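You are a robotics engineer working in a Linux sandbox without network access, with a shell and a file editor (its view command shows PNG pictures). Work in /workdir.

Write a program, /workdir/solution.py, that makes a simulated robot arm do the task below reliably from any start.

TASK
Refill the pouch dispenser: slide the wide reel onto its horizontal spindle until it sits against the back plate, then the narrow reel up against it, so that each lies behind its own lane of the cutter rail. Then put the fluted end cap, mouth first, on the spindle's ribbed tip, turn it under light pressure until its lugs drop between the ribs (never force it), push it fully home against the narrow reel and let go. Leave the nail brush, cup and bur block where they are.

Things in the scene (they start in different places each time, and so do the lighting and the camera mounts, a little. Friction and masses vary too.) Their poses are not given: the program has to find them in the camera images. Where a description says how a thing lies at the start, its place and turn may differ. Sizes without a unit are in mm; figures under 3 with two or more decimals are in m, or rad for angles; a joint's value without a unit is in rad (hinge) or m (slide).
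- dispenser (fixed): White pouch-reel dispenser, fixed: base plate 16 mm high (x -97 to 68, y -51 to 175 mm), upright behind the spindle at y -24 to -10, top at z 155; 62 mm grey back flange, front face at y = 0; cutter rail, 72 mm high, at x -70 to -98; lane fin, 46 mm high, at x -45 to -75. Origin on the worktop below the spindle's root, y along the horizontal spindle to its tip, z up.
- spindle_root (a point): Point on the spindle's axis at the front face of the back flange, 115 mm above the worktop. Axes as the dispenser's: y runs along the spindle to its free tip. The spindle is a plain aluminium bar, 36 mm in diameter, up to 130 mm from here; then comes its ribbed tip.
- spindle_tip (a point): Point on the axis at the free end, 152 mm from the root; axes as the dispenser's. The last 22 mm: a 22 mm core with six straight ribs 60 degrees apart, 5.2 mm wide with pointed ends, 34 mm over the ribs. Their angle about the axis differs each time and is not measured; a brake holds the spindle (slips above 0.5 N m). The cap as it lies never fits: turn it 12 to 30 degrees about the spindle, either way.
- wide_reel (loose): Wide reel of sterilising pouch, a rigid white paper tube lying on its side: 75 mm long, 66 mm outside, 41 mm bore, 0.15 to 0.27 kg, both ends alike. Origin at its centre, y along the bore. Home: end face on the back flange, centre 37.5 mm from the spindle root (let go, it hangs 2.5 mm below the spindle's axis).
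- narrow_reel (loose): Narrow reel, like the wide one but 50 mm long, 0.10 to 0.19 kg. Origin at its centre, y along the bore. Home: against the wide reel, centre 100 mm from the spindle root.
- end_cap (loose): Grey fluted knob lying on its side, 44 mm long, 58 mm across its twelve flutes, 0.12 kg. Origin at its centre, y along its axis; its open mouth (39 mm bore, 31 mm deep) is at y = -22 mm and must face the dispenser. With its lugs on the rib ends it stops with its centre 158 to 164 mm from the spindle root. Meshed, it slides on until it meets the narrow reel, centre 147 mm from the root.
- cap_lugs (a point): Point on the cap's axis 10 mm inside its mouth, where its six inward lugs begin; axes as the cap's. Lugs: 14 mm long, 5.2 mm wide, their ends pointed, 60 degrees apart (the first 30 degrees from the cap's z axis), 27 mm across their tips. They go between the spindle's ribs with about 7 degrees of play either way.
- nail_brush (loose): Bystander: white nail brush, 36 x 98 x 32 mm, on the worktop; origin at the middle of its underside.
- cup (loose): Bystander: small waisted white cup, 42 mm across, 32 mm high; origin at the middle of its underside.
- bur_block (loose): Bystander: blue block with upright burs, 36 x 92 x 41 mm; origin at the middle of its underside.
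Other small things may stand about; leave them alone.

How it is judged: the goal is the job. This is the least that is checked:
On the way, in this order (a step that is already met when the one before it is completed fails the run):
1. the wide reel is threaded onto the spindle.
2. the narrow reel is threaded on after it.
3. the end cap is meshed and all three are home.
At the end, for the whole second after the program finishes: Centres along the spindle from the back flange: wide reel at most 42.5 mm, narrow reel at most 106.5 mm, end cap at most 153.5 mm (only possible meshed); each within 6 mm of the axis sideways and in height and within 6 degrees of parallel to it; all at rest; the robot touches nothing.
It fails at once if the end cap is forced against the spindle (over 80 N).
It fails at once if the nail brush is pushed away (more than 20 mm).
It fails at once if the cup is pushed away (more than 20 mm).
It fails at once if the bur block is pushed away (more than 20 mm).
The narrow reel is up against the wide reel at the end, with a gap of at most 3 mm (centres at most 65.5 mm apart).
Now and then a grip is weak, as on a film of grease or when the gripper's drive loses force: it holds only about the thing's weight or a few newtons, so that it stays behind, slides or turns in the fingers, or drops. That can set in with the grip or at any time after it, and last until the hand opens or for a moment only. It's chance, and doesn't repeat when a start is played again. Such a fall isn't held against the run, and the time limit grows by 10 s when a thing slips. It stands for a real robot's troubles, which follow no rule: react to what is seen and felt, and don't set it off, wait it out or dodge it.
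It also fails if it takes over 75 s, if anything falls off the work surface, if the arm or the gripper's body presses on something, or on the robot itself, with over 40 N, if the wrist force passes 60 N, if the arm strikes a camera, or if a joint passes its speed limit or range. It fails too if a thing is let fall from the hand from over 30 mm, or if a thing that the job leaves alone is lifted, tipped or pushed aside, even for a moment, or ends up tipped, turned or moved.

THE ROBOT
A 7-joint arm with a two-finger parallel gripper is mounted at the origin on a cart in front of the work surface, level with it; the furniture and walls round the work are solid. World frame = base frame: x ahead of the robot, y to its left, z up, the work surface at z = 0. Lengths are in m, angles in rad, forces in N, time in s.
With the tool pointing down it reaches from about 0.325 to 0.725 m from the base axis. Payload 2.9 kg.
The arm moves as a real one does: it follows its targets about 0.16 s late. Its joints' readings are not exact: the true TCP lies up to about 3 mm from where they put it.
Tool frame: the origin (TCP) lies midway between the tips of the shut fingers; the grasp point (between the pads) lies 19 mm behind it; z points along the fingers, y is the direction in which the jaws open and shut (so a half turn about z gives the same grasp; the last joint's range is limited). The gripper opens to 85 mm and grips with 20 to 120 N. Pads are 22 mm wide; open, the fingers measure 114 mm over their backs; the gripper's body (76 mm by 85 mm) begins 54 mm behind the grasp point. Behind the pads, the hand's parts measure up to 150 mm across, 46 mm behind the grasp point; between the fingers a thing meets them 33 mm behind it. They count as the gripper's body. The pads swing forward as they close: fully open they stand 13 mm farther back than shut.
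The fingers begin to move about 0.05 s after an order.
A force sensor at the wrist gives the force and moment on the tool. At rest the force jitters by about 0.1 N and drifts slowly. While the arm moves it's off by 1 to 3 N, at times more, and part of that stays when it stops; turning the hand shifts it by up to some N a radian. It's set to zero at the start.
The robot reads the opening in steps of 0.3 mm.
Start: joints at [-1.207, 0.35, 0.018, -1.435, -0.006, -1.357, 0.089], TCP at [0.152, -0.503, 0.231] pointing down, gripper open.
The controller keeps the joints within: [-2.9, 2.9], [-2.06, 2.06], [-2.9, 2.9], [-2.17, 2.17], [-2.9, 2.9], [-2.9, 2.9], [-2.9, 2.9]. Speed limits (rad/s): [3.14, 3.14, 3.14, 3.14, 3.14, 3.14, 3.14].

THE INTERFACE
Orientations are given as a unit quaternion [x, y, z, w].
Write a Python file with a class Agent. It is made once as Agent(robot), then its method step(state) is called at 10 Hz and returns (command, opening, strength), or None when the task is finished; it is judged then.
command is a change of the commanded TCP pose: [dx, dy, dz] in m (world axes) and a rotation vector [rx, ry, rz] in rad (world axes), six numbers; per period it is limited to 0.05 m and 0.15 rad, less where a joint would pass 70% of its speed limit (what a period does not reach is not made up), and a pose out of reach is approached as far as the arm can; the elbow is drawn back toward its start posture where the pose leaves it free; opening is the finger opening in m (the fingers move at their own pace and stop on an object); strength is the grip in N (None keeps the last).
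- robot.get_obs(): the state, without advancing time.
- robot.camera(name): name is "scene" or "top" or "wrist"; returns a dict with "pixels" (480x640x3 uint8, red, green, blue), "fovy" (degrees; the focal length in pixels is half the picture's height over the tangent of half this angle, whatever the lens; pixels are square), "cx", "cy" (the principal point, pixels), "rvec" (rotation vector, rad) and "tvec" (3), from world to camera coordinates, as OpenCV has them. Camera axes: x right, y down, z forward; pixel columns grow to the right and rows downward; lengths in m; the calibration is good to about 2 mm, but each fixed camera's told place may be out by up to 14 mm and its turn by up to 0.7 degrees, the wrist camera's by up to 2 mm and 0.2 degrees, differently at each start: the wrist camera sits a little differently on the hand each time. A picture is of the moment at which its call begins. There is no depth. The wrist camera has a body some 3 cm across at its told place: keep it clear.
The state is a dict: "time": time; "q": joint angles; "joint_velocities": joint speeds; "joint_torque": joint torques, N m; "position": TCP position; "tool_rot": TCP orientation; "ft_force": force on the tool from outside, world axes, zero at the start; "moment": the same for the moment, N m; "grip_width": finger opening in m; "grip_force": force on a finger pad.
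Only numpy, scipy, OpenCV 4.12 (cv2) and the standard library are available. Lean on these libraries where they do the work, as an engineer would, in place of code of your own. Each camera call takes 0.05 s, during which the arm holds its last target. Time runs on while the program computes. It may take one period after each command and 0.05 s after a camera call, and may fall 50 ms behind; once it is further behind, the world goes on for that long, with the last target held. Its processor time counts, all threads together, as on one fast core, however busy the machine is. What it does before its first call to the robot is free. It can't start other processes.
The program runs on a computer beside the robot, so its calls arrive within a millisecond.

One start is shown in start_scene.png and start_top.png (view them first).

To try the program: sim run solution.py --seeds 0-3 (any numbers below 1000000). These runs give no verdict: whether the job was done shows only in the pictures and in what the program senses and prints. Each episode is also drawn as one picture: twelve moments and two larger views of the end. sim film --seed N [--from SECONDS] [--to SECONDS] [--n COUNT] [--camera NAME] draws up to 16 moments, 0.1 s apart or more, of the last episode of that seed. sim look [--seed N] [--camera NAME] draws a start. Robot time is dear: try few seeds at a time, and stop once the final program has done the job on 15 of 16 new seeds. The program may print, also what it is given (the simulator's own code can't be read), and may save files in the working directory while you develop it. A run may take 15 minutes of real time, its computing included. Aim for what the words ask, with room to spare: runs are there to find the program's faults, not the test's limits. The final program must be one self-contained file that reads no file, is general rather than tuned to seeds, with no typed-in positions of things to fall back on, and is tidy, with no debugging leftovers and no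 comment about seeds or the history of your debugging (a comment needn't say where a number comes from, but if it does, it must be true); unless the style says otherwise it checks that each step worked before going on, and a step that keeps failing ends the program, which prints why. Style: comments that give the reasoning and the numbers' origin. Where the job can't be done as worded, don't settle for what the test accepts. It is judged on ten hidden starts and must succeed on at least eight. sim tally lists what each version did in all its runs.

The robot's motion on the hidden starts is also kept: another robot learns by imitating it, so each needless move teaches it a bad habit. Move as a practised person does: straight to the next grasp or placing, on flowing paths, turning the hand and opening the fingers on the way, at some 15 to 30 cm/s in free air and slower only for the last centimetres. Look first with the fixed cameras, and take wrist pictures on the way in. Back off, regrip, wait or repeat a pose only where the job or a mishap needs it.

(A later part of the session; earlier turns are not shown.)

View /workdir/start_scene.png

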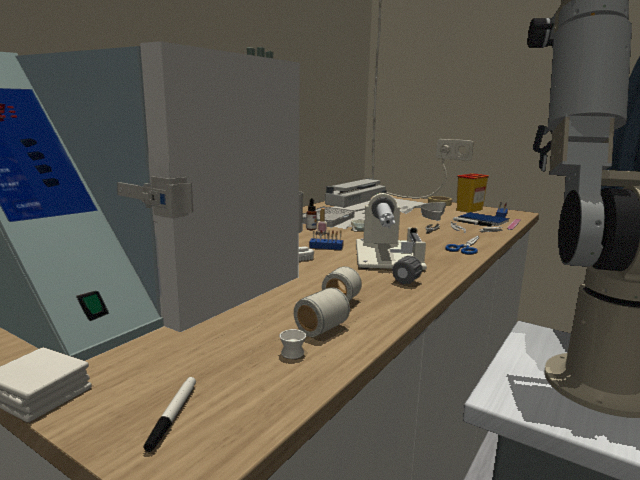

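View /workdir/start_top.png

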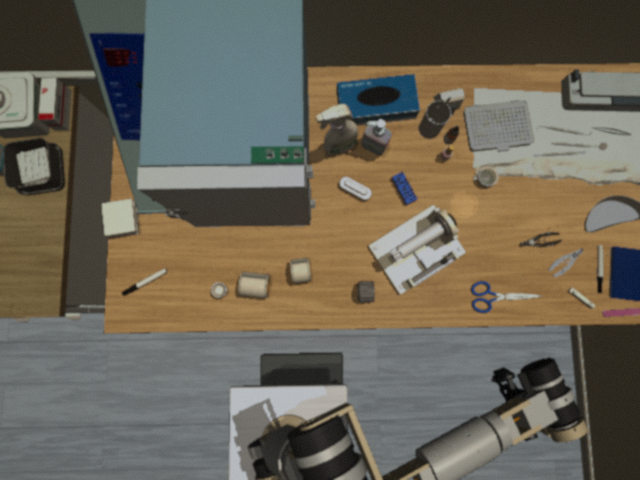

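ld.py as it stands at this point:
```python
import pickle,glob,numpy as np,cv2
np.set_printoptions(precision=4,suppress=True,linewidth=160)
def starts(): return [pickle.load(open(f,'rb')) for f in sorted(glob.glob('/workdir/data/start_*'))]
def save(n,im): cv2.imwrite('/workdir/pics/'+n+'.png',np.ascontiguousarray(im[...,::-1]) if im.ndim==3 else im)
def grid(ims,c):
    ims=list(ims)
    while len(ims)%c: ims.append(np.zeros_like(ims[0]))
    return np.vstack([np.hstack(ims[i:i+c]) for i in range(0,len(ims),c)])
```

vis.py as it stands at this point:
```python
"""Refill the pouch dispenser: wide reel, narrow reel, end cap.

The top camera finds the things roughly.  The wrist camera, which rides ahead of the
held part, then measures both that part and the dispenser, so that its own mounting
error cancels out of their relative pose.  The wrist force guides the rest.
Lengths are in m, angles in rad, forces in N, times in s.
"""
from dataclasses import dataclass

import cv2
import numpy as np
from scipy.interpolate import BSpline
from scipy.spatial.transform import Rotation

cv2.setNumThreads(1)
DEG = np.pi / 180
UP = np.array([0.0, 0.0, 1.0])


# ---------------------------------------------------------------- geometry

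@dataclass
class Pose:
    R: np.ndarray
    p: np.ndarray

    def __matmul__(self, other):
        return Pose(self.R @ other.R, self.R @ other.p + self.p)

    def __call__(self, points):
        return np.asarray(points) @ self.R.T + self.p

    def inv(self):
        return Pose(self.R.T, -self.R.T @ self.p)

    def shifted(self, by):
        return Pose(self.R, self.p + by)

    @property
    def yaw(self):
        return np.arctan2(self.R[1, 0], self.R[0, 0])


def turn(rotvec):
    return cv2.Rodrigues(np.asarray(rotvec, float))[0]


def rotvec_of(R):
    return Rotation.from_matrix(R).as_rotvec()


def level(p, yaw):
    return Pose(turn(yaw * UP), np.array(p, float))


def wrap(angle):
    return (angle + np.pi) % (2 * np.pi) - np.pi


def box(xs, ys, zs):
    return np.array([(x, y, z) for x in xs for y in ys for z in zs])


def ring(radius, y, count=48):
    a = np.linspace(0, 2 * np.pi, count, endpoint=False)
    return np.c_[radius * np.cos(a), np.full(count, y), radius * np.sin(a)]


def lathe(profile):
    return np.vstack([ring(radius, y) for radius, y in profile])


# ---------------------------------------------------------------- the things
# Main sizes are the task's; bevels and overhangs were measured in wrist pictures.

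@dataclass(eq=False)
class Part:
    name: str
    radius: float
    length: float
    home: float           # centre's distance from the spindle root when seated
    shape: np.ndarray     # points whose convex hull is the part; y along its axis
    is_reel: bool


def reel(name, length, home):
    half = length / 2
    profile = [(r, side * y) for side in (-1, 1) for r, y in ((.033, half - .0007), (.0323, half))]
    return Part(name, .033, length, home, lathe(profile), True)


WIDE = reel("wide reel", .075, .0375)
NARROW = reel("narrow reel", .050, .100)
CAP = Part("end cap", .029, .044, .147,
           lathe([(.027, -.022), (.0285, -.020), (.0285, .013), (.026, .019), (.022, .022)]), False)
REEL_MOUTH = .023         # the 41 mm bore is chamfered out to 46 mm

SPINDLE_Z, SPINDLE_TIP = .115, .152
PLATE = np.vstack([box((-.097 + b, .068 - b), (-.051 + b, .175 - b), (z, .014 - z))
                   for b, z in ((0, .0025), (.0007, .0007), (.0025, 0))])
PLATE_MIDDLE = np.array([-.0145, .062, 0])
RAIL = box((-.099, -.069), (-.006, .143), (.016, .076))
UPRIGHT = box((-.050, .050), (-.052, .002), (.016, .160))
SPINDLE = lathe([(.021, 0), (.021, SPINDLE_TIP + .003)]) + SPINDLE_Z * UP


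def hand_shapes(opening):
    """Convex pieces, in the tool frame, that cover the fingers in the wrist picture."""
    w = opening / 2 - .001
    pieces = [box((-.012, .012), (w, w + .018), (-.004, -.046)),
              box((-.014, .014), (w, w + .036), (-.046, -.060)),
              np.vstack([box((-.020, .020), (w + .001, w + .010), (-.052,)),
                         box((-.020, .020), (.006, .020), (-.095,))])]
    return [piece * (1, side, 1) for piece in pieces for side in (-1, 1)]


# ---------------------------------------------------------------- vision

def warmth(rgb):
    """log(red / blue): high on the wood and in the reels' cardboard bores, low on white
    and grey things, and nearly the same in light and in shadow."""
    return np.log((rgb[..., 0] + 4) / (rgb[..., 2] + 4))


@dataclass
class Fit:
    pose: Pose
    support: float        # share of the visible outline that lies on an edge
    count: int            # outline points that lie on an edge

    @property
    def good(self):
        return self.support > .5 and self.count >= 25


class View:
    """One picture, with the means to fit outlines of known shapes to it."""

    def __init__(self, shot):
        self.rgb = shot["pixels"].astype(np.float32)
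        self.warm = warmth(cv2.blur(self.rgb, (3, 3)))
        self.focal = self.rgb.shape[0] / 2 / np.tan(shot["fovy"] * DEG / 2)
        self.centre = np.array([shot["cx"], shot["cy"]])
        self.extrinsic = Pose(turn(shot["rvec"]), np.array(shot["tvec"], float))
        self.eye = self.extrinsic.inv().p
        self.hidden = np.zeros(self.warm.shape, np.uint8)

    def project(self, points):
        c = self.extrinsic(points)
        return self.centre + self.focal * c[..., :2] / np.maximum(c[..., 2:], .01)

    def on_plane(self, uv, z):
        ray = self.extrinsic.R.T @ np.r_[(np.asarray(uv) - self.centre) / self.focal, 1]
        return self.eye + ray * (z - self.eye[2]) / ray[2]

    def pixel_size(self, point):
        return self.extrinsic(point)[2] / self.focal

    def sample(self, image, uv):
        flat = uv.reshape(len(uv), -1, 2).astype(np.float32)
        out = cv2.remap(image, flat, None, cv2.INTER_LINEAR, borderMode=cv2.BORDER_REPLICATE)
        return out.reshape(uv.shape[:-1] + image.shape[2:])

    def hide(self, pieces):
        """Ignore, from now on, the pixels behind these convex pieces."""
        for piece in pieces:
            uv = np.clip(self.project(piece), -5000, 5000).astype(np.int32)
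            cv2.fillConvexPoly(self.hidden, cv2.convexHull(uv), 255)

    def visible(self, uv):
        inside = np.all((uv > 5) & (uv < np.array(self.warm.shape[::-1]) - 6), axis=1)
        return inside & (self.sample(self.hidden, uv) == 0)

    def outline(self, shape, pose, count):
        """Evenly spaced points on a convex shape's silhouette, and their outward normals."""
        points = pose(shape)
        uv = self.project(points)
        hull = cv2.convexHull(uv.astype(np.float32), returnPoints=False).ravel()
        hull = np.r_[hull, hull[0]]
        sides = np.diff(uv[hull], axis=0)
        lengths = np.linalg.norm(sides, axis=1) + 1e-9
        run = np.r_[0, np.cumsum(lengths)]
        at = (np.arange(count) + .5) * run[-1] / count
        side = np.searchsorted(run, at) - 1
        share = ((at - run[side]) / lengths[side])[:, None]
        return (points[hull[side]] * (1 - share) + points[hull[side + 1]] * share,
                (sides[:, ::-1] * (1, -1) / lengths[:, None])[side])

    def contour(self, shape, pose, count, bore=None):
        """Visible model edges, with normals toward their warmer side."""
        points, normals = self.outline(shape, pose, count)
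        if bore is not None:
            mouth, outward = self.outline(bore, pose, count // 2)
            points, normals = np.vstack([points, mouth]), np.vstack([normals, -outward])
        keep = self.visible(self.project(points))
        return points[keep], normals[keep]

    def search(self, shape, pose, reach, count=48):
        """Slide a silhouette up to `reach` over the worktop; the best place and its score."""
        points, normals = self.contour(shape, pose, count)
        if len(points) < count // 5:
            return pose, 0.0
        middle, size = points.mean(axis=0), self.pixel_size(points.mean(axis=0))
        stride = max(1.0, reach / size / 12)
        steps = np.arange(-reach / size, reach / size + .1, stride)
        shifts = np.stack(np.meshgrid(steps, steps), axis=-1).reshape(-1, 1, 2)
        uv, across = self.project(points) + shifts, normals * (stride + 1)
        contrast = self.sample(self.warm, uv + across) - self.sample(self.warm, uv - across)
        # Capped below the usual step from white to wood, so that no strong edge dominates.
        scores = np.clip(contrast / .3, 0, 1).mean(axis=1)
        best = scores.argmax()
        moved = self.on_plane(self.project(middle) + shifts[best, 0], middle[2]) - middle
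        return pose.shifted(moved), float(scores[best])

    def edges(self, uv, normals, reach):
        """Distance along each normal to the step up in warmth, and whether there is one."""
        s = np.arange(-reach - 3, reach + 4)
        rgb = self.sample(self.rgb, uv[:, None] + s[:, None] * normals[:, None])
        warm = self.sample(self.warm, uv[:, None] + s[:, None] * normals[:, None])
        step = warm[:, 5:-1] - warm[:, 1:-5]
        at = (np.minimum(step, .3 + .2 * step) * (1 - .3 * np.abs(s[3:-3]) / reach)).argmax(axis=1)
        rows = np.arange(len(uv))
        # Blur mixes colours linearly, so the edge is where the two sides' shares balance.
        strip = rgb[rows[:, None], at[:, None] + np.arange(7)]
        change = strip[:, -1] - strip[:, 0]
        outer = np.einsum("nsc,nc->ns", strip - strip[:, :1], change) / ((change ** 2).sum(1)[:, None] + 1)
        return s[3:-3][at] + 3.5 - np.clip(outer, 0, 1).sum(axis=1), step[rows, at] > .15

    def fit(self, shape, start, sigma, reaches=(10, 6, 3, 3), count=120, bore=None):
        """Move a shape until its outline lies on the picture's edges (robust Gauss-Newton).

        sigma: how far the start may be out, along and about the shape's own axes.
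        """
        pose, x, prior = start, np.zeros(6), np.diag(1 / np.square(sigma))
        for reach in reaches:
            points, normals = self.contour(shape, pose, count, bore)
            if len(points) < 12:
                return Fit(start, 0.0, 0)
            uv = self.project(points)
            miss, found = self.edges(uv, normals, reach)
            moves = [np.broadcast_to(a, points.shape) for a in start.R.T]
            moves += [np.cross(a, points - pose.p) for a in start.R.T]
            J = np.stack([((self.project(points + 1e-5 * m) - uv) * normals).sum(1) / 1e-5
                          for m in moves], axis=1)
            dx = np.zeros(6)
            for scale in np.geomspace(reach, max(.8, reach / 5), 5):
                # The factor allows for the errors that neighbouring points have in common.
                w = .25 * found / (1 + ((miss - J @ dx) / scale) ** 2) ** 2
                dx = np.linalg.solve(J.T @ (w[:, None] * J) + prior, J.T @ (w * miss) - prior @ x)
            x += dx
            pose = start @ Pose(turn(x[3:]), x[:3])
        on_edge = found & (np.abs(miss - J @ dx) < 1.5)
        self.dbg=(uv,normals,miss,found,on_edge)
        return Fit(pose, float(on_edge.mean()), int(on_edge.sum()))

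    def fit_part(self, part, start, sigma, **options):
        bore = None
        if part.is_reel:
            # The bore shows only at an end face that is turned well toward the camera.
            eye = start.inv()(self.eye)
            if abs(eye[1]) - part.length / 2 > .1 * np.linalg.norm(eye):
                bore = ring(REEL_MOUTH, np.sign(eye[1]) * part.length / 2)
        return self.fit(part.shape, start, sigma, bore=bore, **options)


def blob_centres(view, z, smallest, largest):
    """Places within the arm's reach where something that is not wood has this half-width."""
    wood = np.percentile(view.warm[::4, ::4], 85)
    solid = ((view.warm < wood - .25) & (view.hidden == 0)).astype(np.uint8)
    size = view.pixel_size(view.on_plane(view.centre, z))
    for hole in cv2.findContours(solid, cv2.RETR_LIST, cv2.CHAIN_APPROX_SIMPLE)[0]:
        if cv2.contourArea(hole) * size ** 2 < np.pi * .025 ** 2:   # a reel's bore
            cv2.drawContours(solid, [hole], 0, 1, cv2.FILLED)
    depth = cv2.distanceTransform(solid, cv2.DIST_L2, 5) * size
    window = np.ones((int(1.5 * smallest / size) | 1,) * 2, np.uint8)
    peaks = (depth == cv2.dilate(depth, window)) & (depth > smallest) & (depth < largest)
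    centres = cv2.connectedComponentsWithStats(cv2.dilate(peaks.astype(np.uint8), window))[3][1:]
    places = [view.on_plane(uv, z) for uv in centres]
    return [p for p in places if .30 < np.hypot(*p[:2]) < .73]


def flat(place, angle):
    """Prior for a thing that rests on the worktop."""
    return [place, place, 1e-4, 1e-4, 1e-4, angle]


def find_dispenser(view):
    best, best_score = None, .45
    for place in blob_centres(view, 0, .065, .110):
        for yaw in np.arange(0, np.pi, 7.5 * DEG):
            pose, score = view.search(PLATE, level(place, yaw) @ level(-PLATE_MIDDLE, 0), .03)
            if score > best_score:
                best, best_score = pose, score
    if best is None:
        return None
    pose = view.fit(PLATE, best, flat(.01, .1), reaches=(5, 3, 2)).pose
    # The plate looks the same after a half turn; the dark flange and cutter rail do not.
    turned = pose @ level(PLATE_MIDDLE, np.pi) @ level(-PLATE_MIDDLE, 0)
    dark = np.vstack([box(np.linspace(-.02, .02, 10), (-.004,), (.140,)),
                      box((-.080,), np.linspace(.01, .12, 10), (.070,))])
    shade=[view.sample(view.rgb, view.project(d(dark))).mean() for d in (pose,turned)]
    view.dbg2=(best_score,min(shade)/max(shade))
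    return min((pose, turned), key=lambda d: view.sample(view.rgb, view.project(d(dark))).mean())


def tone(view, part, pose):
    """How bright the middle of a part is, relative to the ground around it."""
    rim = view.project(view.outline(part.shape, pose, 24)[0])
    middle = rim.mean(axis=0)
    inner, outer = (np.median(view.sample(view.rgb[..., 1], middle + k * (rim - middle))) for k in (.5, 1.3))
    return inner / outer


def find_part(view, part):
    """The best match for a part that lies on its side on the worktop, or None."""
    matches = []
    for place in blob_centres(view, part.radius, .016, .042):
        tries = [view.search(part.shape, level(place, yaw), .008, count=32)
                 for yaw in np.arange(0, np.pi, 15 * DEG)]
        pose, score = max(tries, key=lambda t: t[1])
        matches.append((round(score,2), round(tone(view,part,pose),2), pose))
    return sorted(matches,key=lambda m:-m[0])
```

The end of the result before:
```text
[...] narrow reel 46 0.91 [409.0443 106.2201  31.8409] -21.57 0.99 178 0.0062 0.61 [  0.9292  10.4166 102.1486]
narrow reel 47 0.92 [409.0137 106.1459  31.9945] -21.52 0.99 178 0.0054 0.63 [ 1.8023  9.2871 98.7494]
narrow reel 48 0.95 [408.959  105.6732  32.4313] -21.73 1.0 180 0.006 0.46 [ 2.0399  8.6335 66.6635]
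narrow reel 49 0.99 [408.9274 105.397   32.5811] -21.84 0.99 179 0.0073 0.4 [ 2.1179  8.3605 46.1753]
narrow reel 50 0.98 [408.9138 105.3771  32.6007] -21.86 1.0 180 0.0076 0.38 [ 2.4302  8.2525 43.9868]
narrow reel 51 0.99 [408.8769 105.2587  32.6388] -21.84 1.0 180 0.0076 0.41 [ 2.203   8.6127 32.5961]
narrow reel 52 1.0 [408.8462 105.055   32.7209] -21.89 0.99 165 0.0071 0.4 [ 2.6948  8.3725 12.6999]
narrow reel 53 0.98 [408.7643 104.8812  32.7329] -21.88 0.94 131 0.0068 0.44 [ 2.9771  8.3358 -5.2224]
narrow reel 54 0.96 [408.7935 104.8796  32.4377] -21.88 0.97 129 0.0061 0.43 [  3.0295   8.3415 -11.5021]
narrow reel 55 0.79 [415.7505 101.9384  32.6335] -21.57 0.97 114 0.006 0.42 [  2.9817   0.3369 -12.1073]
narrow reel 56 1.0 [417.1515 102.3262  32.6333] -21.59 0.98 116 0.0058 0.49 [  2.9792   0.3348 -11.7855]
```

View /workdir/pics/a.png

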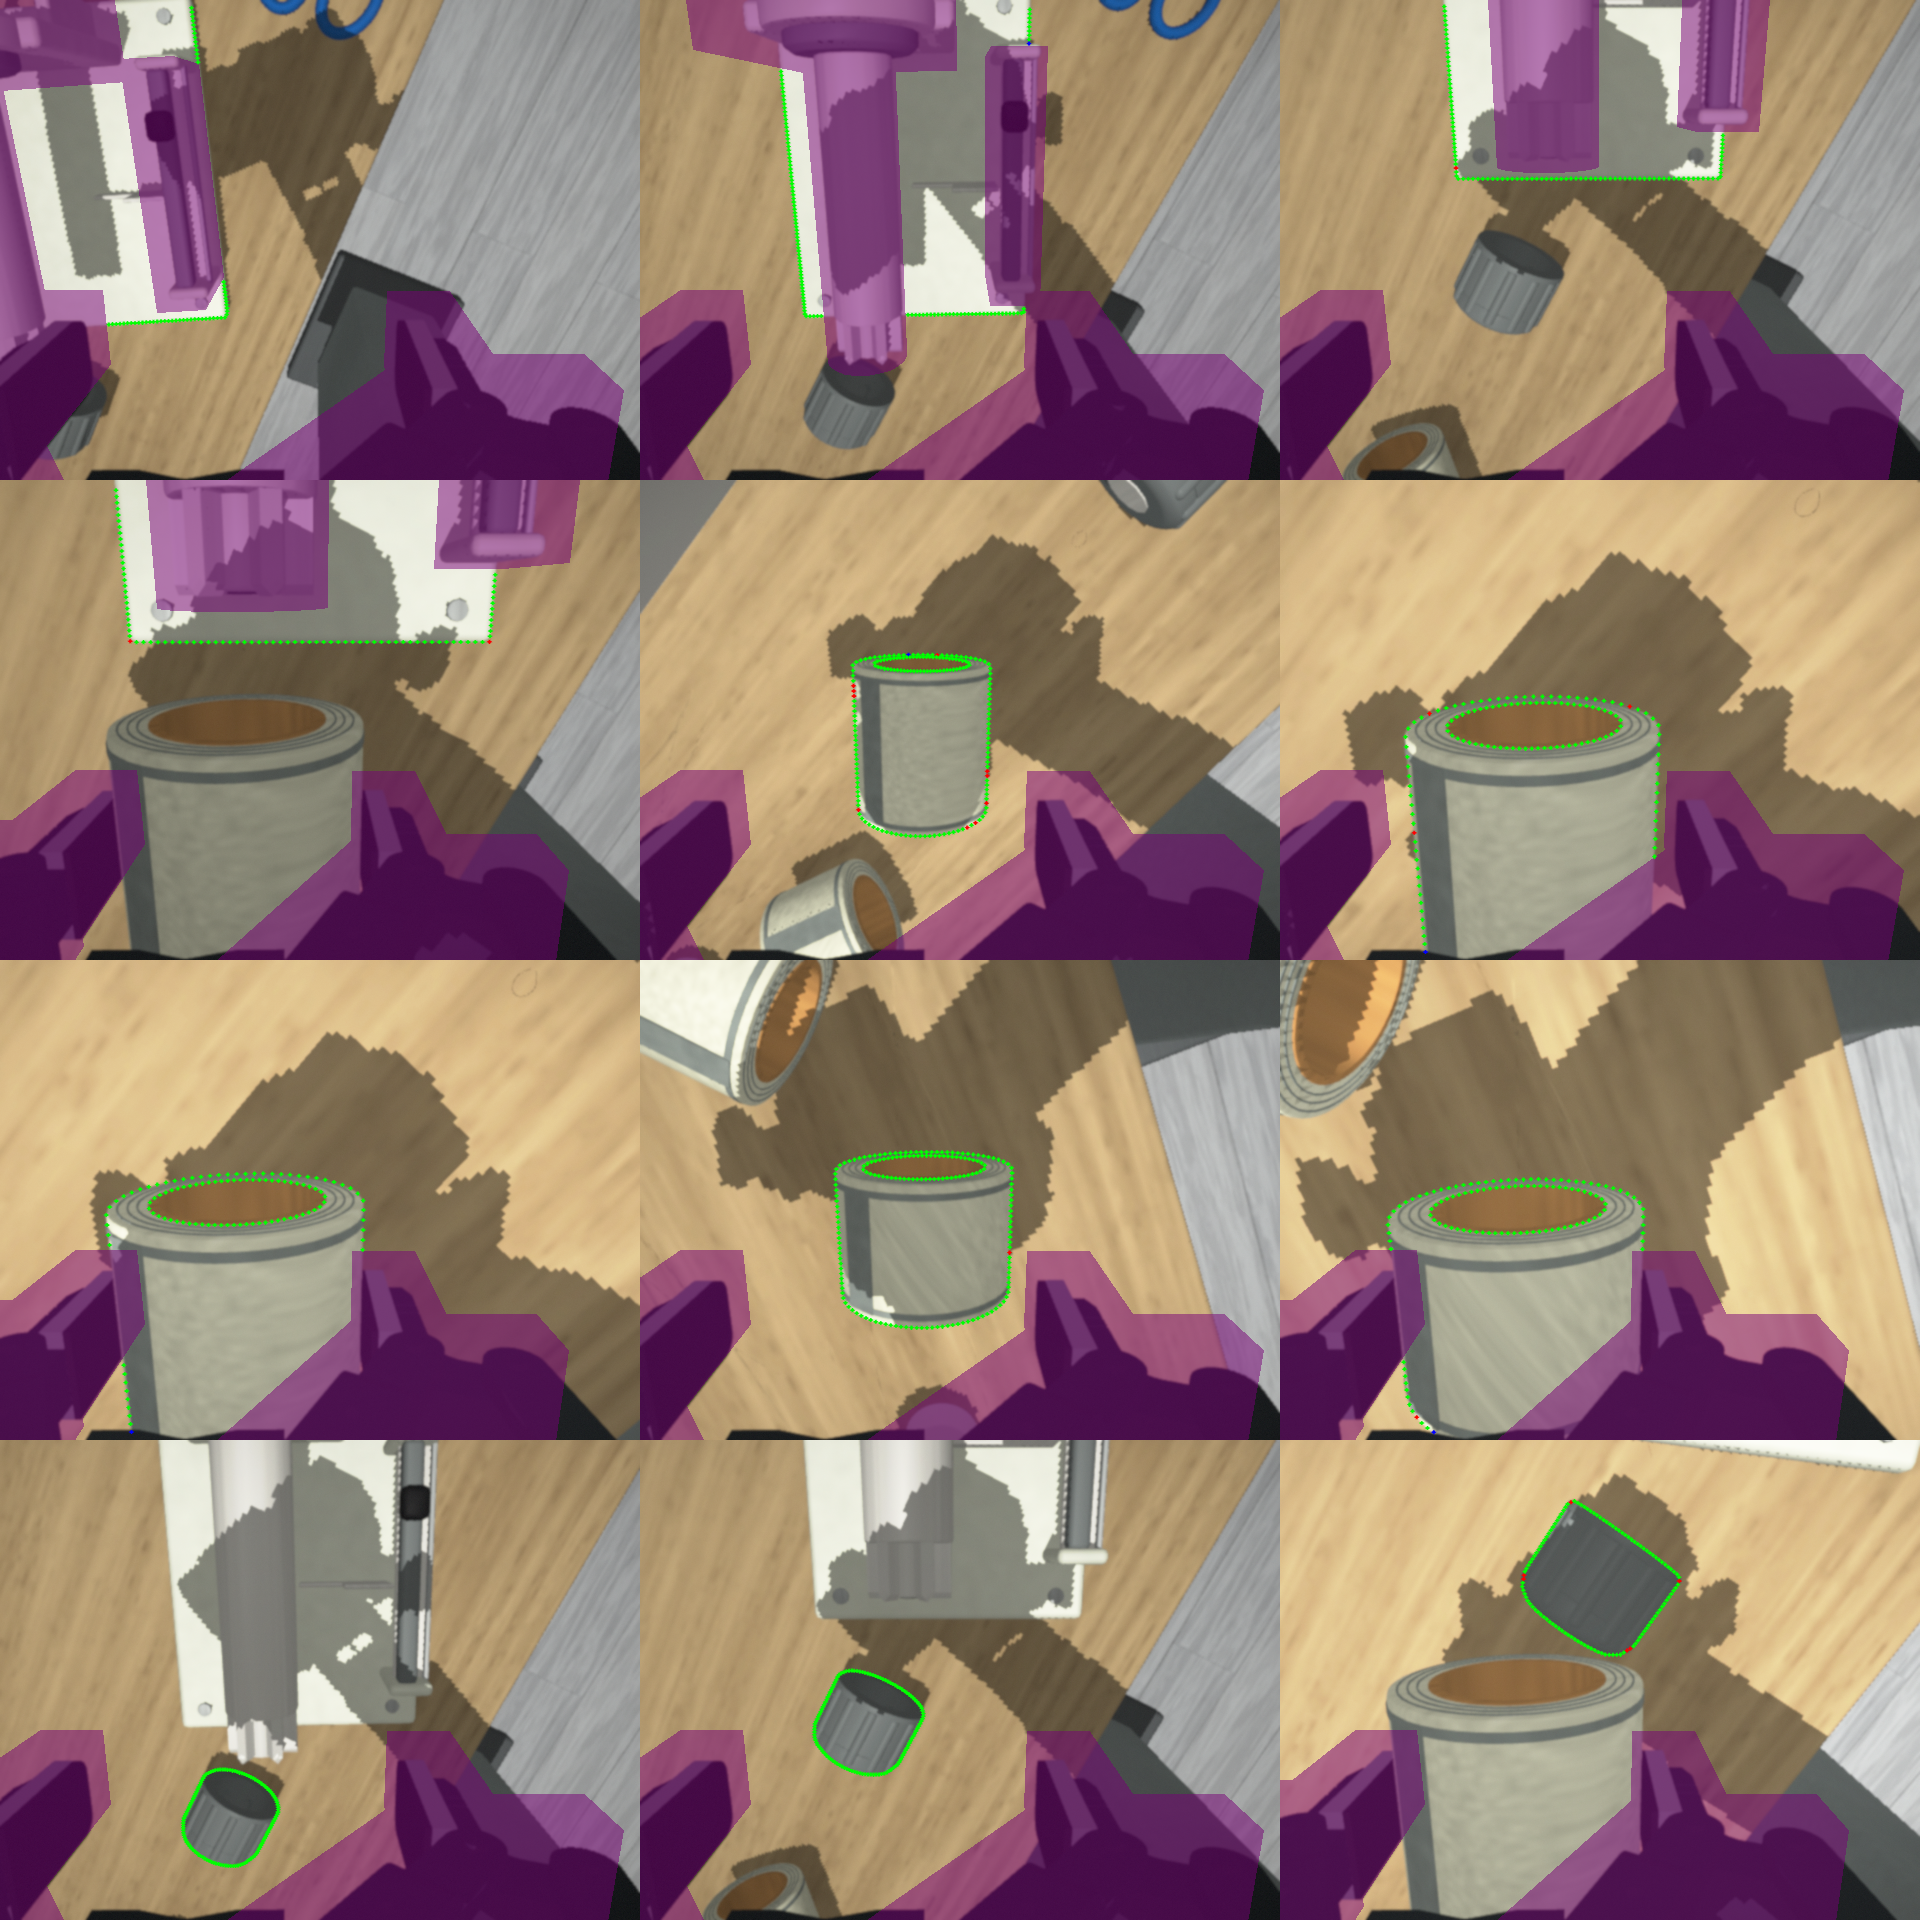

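```bash
cd /workdir; python3 - <<'E'
s=open('vis.py').read()
s=s.replace("        self.dbg=(uv,normals,miss,found,on_edge)\n","")
s=s.replace('''    shade=[view.sample(view.rgb, view.project(d(dark))).mean() for d in (pose,turned)]
    view.dbg2=(best_score,min(shade)/max(shade))
''','')
s=s.replace('''    count: int            # outline points that lie on an edge
''','''    doubt: float          # standard deviation of the place, in its least certain direction
''').replace("self.count >= 25","self.doubt < .0015").replace("Fit(start, 0.0, 0)","Fit(start, 0.0, np.inf)")
s=s.replace('''                dx = np.linalg.solve(J.T @ (w[:, None] * J) + prior, J.T @ (w * miss) - prior @ x)
''','''                information = J.T @ (w[:, None] * J) + prior
                dx = np.linalg.solve(information, J.T @ (w * miss) - prior @ x)
''').replace("int(on_edge.sum()))","float(np.linalg.inv(information).diagonal()[:3].max() ** .5))")
i=s.index("def find_part")
s=s[:i]+'''def find_part(view, part):
    """The best match for a part that lies on its side on the worktop, or None."""
    best, best_score = None, .8
    for place in blob_centres(view, part.radius, .016, .042):
        tries = [view.search(part.shape, level(place, yaw), .008, count=32)
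                 for yaw in np.arange(0, np.pi, 15 * DEG)]
        pose, score = max(tries, key=lambda t: t[1])
        # The cap is nearly the narrow reel's size, but darker than the wood, not brighter.
        if score > best_score and (tone(view, part, pose) > 1.1) == part.is_reel:
            best, best_score = pose, score
    return best and view.fit(part.shape, best, flat(.005, .15), reaches=(3, 2), count=48).pose
'''
open('vis.py','w').write(s)
E
cat > ctl.py <<'E'


# ---------------------------------------------------------------- the robot

DOWN = np.diag([1.0, -1.0, -1.0])                 # the tool pointing down, at zero yaw
START_TCP = np.array([.152, -.503, .231])         # the task's start, and the first target
WIDE_OPEN = .085
GRIP = 25.0               # ten times a reel's weight, yet it slips before a push gets harmful
HALF_TURN = level((0, 0, 0), np.pi)


def grip_pose(part):
    """The part in the tool frame: its -y end (the cap's mouth) toward the wrist camera,
    and as deep as leaves 4 mm to the knuckles, which are 52 mm behind the TCP."""
    return Pose(np.array([[0., -1, 0], [-1, 0, 0], [0, 0, -1]]), np.array([0, 0, part.radius - .048]))


def coordinates(hand):
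    """A hand pose as six numbers to interpolate.  The yaw is counted from the arm's own
    direction, so a path never takes the last joint through its stop."""
    yaw, pitch, roll = Rotation.from_matrix(hand.R @ DOWN).as_euler("ZYX")
    bearing = np.arctan2(hand.p[1], hand.p[0])
    return np.r_[hand.p, bearing + wrap(yaw - bearing), pitch, roll]


def hand_pose(q):
    return Pose(Rotation.from_euler("ZYX", q[3:]).as_matrix() @ DOWN, q[:3])


class Mishap(Exception):
    """A step went wrong in a way that another try may mend."""


class Failure(Exception):
    """The job cannot go on."""


class Agent:
    """The job is written as generators; each `yield` is one control period."""

    def __init__(self, robot):
        self.robot = robot
        self.job = self.refill()
        self.state = None
        self.sent = self.target = None            # last and next commanded TCP pose
        self.sent_at = 0.0
        self.velocity = np.zeros(3)
        self.opening = WIDE_OPEN
        self.mount = None                         # tool frame to wrist camera frame
        self.dispenser = None
        self.dispenser_seen = False               # by the wrist camera
        self.top_error = np.zeros(3)
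        self.lying = {}                           # part -> its pose on the worktop
        self.held = None                          # the part's pose in the tool frame
        self.tare = np.zeros(3)

    def step(self, state):
        self.state = state
        if self.sent is None:
            self.sent = self.target = Pose(turn(self.tcp.yaw * UP) @ DOWN, START_TCP)
        try:
            next(self.job)
        except StopIteration:
            return None
        except Failure as failure:
            print(f"Stopped at {state['time']:.1f} s: {failure}")
            return None
        # Kept inside the controller's limits, so that `sent` stays what it really holds.
        move = self.target.p - self.sent.p
        spin = rotvec_of(self.target.R @ self.sent.R.T)
        share = 1 / max(1, np.linalg.norm(move) / .048, np.linalg.norm(spin) / .14)
        self.sent = Pose(turn(share * spin) @ self.sent.R, self.sent.p + share * move)
        self.velocity = share * move / self.period
        self.sent_at = self.state["time"]
        return share * np.r_[move, spin], self.opening, GRIP

    # ------------------------------------------------------------ sensing

    @property
    def tcp(self):
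        return Pose(Rotation.from_quat(self.state["tool_rot"]).as_matrix(), np.array(self.state["position"]))

    @property
    def period(self):
        """Time since the last command; a picture lengthens it."""
        return float(np.clip(self.state["time"] - self.sent_at, .1, .15))

    def look(self, camera):
        view = View(self.robot.camera(camera))
        self.state = self.robot.get_obs()
        return view

    def wrist_look(self):
        """A wrist picture with the fingers masked, and the hand's pose when it was taken."""
        hand, opening = self.tcp, self.state["grip_width"]
        view = self.look("wrist")
        view.hide(hand(piece) for piece in hand_shapes(opening))
        return view, hand

    def sight_dispenser(self, view):
        pose = self.dispenser
        if not self.dispenser_seen:
            # The top camera's stated errors add up to some 30 mm on the worktop.
            pose = view.search(PLATE, pose, .035, count=120)[0]
        view.hide(pose(piece) for piece in (RAIL, UPRIGHT, SPINDLE))
        sigma = (.004, .004, .002, 1e-4, 1e-4, .003 if self.dispenser_seen else .03)
        fit = view.fit(PLATE, pose, sigma, count=300)
        if not fit.good:
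            return False
        if not self.dispenser_seen:
            self.top_error = (fit.pose(PLATE_MIDDLE) - self.dispenser(PLATE_MIDDLE)) * (1, 1, 0)
            self.lying = {part: at.shifted(self.top_error) for part, at in self.lying.items()}
        self.dispenser, self.dispenser_seen = fit.pose, True
        return True

    def sight_lying(self, view, part, reach):
        pose = view.search(part.shape, self.lying[part], reach)[0]
        # Only the rounded back tells the cap's two ends apart.
        starts = [pose] if part.is_reel else [pose, pose @ HALF_TURN]
        fits = [view.fit_part(part, start, (.005, .005, .002, 1e-4, 1e-4, .15)) for start in starts]
        fit = fits[-1] if fits[-1].support > fits[0].support + .1 else fits[0]
        if fit.good:
            self.lying[part] = fit.pose
        return fit.good

    def sight_held(self, view, hand, part):
        # The pads keep the part's axis square to the jaws; it can only slide or pitch.
        fit = view.fit_part(part, hand @ self.held, (.001, .003, .002 if part.is_reel else .0005, .005, 1e-4, 1e-3))
        if fit.good:
            self.held = hand.inv() @ fit.pose
        return fit.good

    def check_grip(self, part):
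        if self.state["grip_width"] < 2 * part.radius - .006:
            raise Mishap(f"the {part.name} is not in the fingers")

    # ------------------------------------------------------------ free motion

    def travel(self, waypoints, speed=.28, end_speed=0.0, watch=None):
        """Flow along the quadratic B-spline of `waypoints()`, which is asked anew each
        period, so that what `watch()` sees on the way bends the rest of the path."""
        lead = [coordinates(self.sent)]
        pace = np.linalg.norm(self.velocity)
        if pace > .05:
            lead.append(lead[0] + np.r_[.1 * self.velocity, 0, 0, 0])
        u = 0.0
        while u < 1:
            if watch:
                watch()
            points = lead + [coordinates(hand) for hand in waypoints()]
            degree = min(2, len(points) - 1)
            knots = np.r_[[0] * degree, np.linspace(0, 1, len(points) - degree + 1), [1] * degree]
            spline = BSpline(knots, np.array(points), degree)
            us = np.linspace(u, 1, 80)
            # A radian of turn counts as 0.25 m of way, which keeps the wrist joints slow.
            steps = np.diff(spline(us) * (1, 1, 1, .25, .25, .25), axis=0)
            lengths = np.linalg.norm(steps, axis=1) + 1e-9
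            run = np.r_[0, np.cumsum(lengths)]
            bends = np.linalg.norm(np.diff(steps / lengths[:, None], axis=0), axis=1) / lengths[1:]
            # Brake at 0.45 m/s2 for the end, and for bends that would take over 1 m/s2.
            allowed = np.r_[speed, np.maximum(1 / np.sqrt(bends + 1e-6), .08), end_speed]
            braking = np.sqrt(allowed ** 2 + 2 * .45 * run).min() - .45 * self.period / 2
            pace = max(min(speed, pace + .7 * self.period, braking), end_speed, .02)
            u = np.interp(pace * self.period, run, us)
            self.target = hand_pose(spline(u))
            yield

    def wait(self, done, limit):
        end = self.state["time"] + limit
        while not done() and self.state["time"] < end:
            yield

    # ------------------------------------------------------------ picking and carrying

    def pick(self, part, via=(), height=.13):
        """Come down on a lying part, correcting the aim with wrist pictures, and grip it."""
        grip = grip_pose(part)
        # Of the two ends, lead with the one that needs the least turn to face the spindle.
        if abs(wrap(self.lying[part].yaw - self.dispenser.yaw)) > np.pi / 2:
            self.lying[part] = self.lying[part] @ HALF_TURN
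        self.opening = min(WIDE_OPEN, 2 * part.radius + .020)
        sightings = 0

        def waypoints():
            at = self.lying[part] @ grip.inv()
            return [*via, at.shifted((height - at.p[2]) * UP), at.shifted(.035 * UP), at]

        def watch():
            nonlocal sightings
            hand = self.tcp
            if not self.dispenser_seen:
                if np.linalg.norm((hand.p - self.dispenser(PLATE_MIDDLE))[:2]) < .17:
                    self.sight_dispenser(self.wrist_look()[0])
            elif np.linalg.norm((hand.p - self.lying[part].p)[:2]) < .08 and hand.p[2] > .05:
                sightings += self.sight_lying(self.wrist_look()[0], part, .005 if sightings else .02)
            if self.target.p[2] < .08 and not sightings:
                raise Mishap(f"the {part.name} is not where it was seen")

        yield from self.travel(waypoints, watch=watch)
        yield from self.wait(lambda: np.linalg.norm(self.tcp.p - self.target.p) < .004, .5)
        yield from self.close_on(part)
        self.held = Pose(grip.R, self.tcp.inv()(self.lying[part].p) * (1, 0, 1))

    def close_on(self, part):
        self.opening = 2 * part.radius - .015
        yield
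        yield from self.wait(lambda: self.state["grip_force"] > .6 * GRIP, .7)
        self.check_grip(part)

    def hand_at(self, along, offset=(0, 0), roll=0.0):
        """The hand pose that holds the part on the spindle's axis, `along` from the root."""
        on_axis = Pose(turn((0, roll, 0)), np.array([offset[0], along, SPINDLE_Z + offset[1]]))
        return self.dispenser @ on_axis @ self.held.inv()

    def part_place(self):
        """The held part's centre in the dispenser's frame."""
        return self.dispenser.inv()(self.tcp(self.held.p))

    def carry(self, part):
        """Lift the part over its neighbours and bring it in line with the spindle's tip."""
        mouth_at_tip = SPINDLE_TIP + part.length / 2
        lead_in = np.clip(self.part_place()[1] - mouth_at_tip, .04, .08)
        start = self.sent
        seen = {"part": False, "dispenser": False}

        def waypoints():
            return [start.shifted(.03 * UP), start.shifted(.10 * UP), self.hand_at(mouth_at_tip + lead_in),
                    self.hand_at(mouth_at_tip + .025), self.hand_at(mouth_at_tip + .008)]

        def watch():
            self.check_grip(part)
            if self.tcp.p[2] > start.p[2] + .01:
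                view, hand = self.wrist_look()
                seen["part"] |= self.sight_held(view, hand, part)
                if self.part_place()[1] < .27:
                    view.hide([(hand @ self.held)(part.shape * 1.06)])
                    seen["dispenser"] |= self.sight_dispenser(view)

        yield from self.travel(waypoints, end_speed=.04, watch=watch)
        self.tare = np.array(self.state["ft_force"])

    # ------------------------------------------------------------ on the spindle

    def feel(self):
        """Contact force on the part, in the dispenser's axes: +y resists the push."""
        return self.dispenser.R.T @ (self.state["ft_force"] - self.tare)

    def comply(self, part, advance, roll=0.0):
        """One period on the spindle: advance, turn, and give way to sideways forces."""
        self.check_grip(part)
        side = self.feel()[[0, 2]]
        self.offset += np.clip(4e-5 * (side - np.clip(side, -1.5, 1.5)), -6e-4, 6e-4)
        self.along -= advance
        self.roll += roll
        self.target = self.hand_at(self.along, self.offset, self.roll)

    def push(self, part, expected, force):
        """Slide along the spindle, creeping from `expected` on, until `force` is met."""
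        pace = max(np.linalg.norm(self.velocity), .01)
        while (resistance := self.feel()[1]) < force:
            if self.along < expected - .010:
                return False
            if resistance > 3:
                self.along = max(self.along, self.part_place()[1] - .002)
                pace = .003
            else:
                cruise = .045 if self.along > SPINDLE_TIP + part.length / 2 - .012 else .10
                braking = np.sqrt(2 * .2 * max(0, self.along - expected - .002)) - .01
                pace = max(.008, min(cruise, pace + .03, braking))
            self.comply(part, pace * .1)
            yield
        return True

    def mesh(self):
        for _ in range(80):
            f = self.feel()[1]
            if self.part_place()[1] < .155 or self.roll < -52 * DEG:
                return
            self.comply(CAP, np.clip(5e-5 * (6 - f), -.001, .001), -2 * DEG * np.clip((14 - f) / 6, 0, 1))
            yield

    def let_go(self, part):
        self.opening = WIDE_OPEN
        yield from self.wait(lambda: self.state["grip_width"] > 2 * part.radius + .004, .6)
        start, back = self.sent, self.dispenser.R[:, 1]
        out = -start.R[:, 2]
        yield from self.travel(lambda: [start.shifted(.03 * out + .02 * back), start.shifted(.05 * out + .07 * back)],
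                               end_speed=.2 if part.is_reel else 0, watch=self.wrist_look)

    # ------------------------------------------------------------ the job

    def refill(self):
        view = self.look("top")
        self.dispenser = find_dispenser(view)
        self.lying = {part: find_part(view, part) for part in (WIDE, NARROW, CAP)}
        for part in (WIDE, NARROW, CAP):
            if part is WIDE:
                over = self.dispenser @ level((-.02, .13, .24), 0) @ grip_pose(part).inv()
                yield from self.pick(part, [over], .19)
            else:
                yield from self.pick(part)
            yield from self.carry(part)
            self.along, self.offset, self.roll = SPINDLE_TIP + part.length / 2 + .008, np.zeros(2), 0.0
            if part is CAP:
                yield from self.push(part, .163, 3)
                yield from self.mesh()
            yield from self.push(part, part.home, 8)
            yield from self.let_go(part)
E
cat > devtail.py <<'E'


import pickle,time,sys,os,traceback
_A=Agent
class _Rob:
    def __init__(s,r,a): s.r=r;s.a=a
    def get_obs(s): return s.r.get_obs()
    def camera(s,n):
        c=s.r.camera(n);a=s.a
        a.pics.append(dict(name=n,shot=c,state=a.state,phase=a.phase(sys._getframe()),D=a._d(a.dispenser),held=a._d(a.held)));return c
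class Agent(_A):
    def __init__(s,r):
        s.pics=[];s.log=[];s.fits=[];super().__init__(_Rob(r,s))
        o=View.fit
        def fit(v,shape,start,*a,**k):
            f=o(v,shape,start,*a,**k);s.fits.append((len(s.pics)-1,sys._getframe(2).f_code.co_name if sys._getframe(1).f_code.co_name=='fit_part' else sys._getframe(1).f_code.co_name,shape,s._d(f.pose),f.support,f.doubt));return f
        View.fit=fit
    def _d(s,p): return None if p is None else (p.R,p.p)
    def phase(s,fr=None):
        n=[]
        if fr:
            while fr: n.append(fr.f_code.co_name);fr=fr.f_back
            return '/'.join(n[:n.index('step')][::-1][1:-2])
        g=s.job
        while g is not None and g.gi_frame: n.append(g.gi_code.co_name);g=g.gi_yieldfrom
        return '/'.join(n[1:])
    def step(s,st):
        t=time.process_time()
        try: c=super().step(st)
        except Exception: traceback.print_exc();c=None
        s.log.append(dict(st=s.state,sent=s._d(s.sent),phase=s.phase(),op=s.opening,cpu=time.process_time()-t,D=s._d(s.dispenser),held=s._d(s.held),tare=s.tare,along=getattr(s,'along',0),off=np.array(getattr(s,'offset',(0,0))),roll=getattr(s,'roll',0)))
        if c is None or st['time']>73+10*getattr(s,'extra',0):
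            print('end t=%.1f'%st['time'])
            s.robot.camera('wrist');s.robot.camera('scene');s.robot.camera('top')
            key=round(float(np.sum(s.pics[0]['shot']['tvec']))*1e6);d=f'/workdir/data/run_{key}';os.makedirs(d,exist_ok=True);print('key',key)
            for f in os.listdir(d): os.remove(d+'/'+f)
            for i in range(0,len(s.pics),50): pickle.dump(s.pics[i:i+50],open(f'{d}/p{i:04d}.pkl','wb'))
            pickle.dump((s.log,s.fits),open(d+'/log.pkl','wb'))
            return None
        return c
E
cat > mk.sh <<'E'
cat vis.py ctl.py > solution.py; cat solution.py devtail.py > dev.py
E
cat > an.py <<'E'
from ld import *
import sys,os
from solution import *
def load(key):
    d=f'/workdir/data/run_{key}';log,fits=pickle.load(open(d+'/log.pkl','rb'))
    return log,fits,sum((pickle.load(open(f,'rb')) for f in sorted(glob.glob(d+'/p*'))),[])
def tcp(s): return Pose(Rotation.from_quat(s['tool_rot']).as_matrix(),s['position'])
def table(log,t0=0,t1=999,only=None):
    last=None
    for l in log:
        s=l['st']
        if not t0<=s['time']<=t1 or (only and not any(o in l['phase'] for o in only)):continue
        D=Pose(*l['D']);H=tcp(s);p=D.inv()(H(l['held'][1]) if l['held'] and 'pick' not in l['phase'] else H.p)*1000;f=D.R.T@(s['ft_force']-l['tare'])
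        print('%5.2f %-22s p %6.1f %6.1f %6.1f cmd %6.1f off %4.1f %4.1f roll %5.1f F %5.1f %5.1f %5.1f w %.1f g %.0f cpu %.0f'%(s['time'],l['phase'][-22:],p[0],p[1],p[2],l['along']*1000,*(l['off']*1000),l['roll']/DEG,*f,s['grip_width']*1000,s['grip_force'],l['cpu']*1000))
def showfits(fits,pics,t0=0,t1=999):
    for i,n,sh,P,su,do in fits:
        if not t0<=pics[i]['state']['time']<=t1: continue
        P=Pose(*P);H=tcp(pics[i]['state'])
        if 'held' in n: Q=H.inv()@P;x=(Q.p*1000).round(1),'pitch %.1f'%(Q.R[2,1]/DEG)
        elif 'disp' in n: x=(P([0,.152,0])*1000).round(1),round(P.yaw/DEG,2)
        else: x=(P.p*1000).round(1),round(P.yaw/DEG,1)
        print(i,'%.2f'%pics[i]['state']['time'],n,*x,'sup %.2f doubt %.2f'%(su,do*1000))
def sheet(pics,fits,idx,name='a',c=4,sc=.75):
    o=[]
    for i in idx:
        im=pics[i]['shot']['pixels'].copy();v=View(pics[i]['shot'])
        for j,n,sh,P,su,do in fits:
            if j==i:
                for u in v.project(v.outline(sh,Pose(*P),80)[0]): cv2.circle(im,tuple(np.clip(np.round(u*4),-9999,9999).astype(int)),5,(0,255,0) if su>.5 else (255,0,0),-1,cv2.LINE_AA,2)
        cv2.putText(im,'%d %.1f %s'%(i,pics[i]['state']['time'],pics[i]['phase']),(5,20),0,.6,(255,0,0),2);o.append(cv2.resize(im,None,fx=sc,fy=sc,interpolation=cv2.INTER_AREA))
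    save(name,grid(o,c))
E
sh mk.sh; rm data/ex_*; df -h . | tail -1; sim run dev.py --seeds 0
```

```text
/dev/vda        252G  2.2G   80G   3% /
seed 0: ran (74.5 s, 0.1 s of it while the program computed)
  peaks (forces smoothed over 0.04 s; joint_speed as a share of its limit): {'wrist_N': 11.12, 'joint_speed': 0.38}
  printed:
    end t=73.0
    key 1807722
seed 0 drawn, picture: /workdir/pics/film_18_0.png
1 run
```

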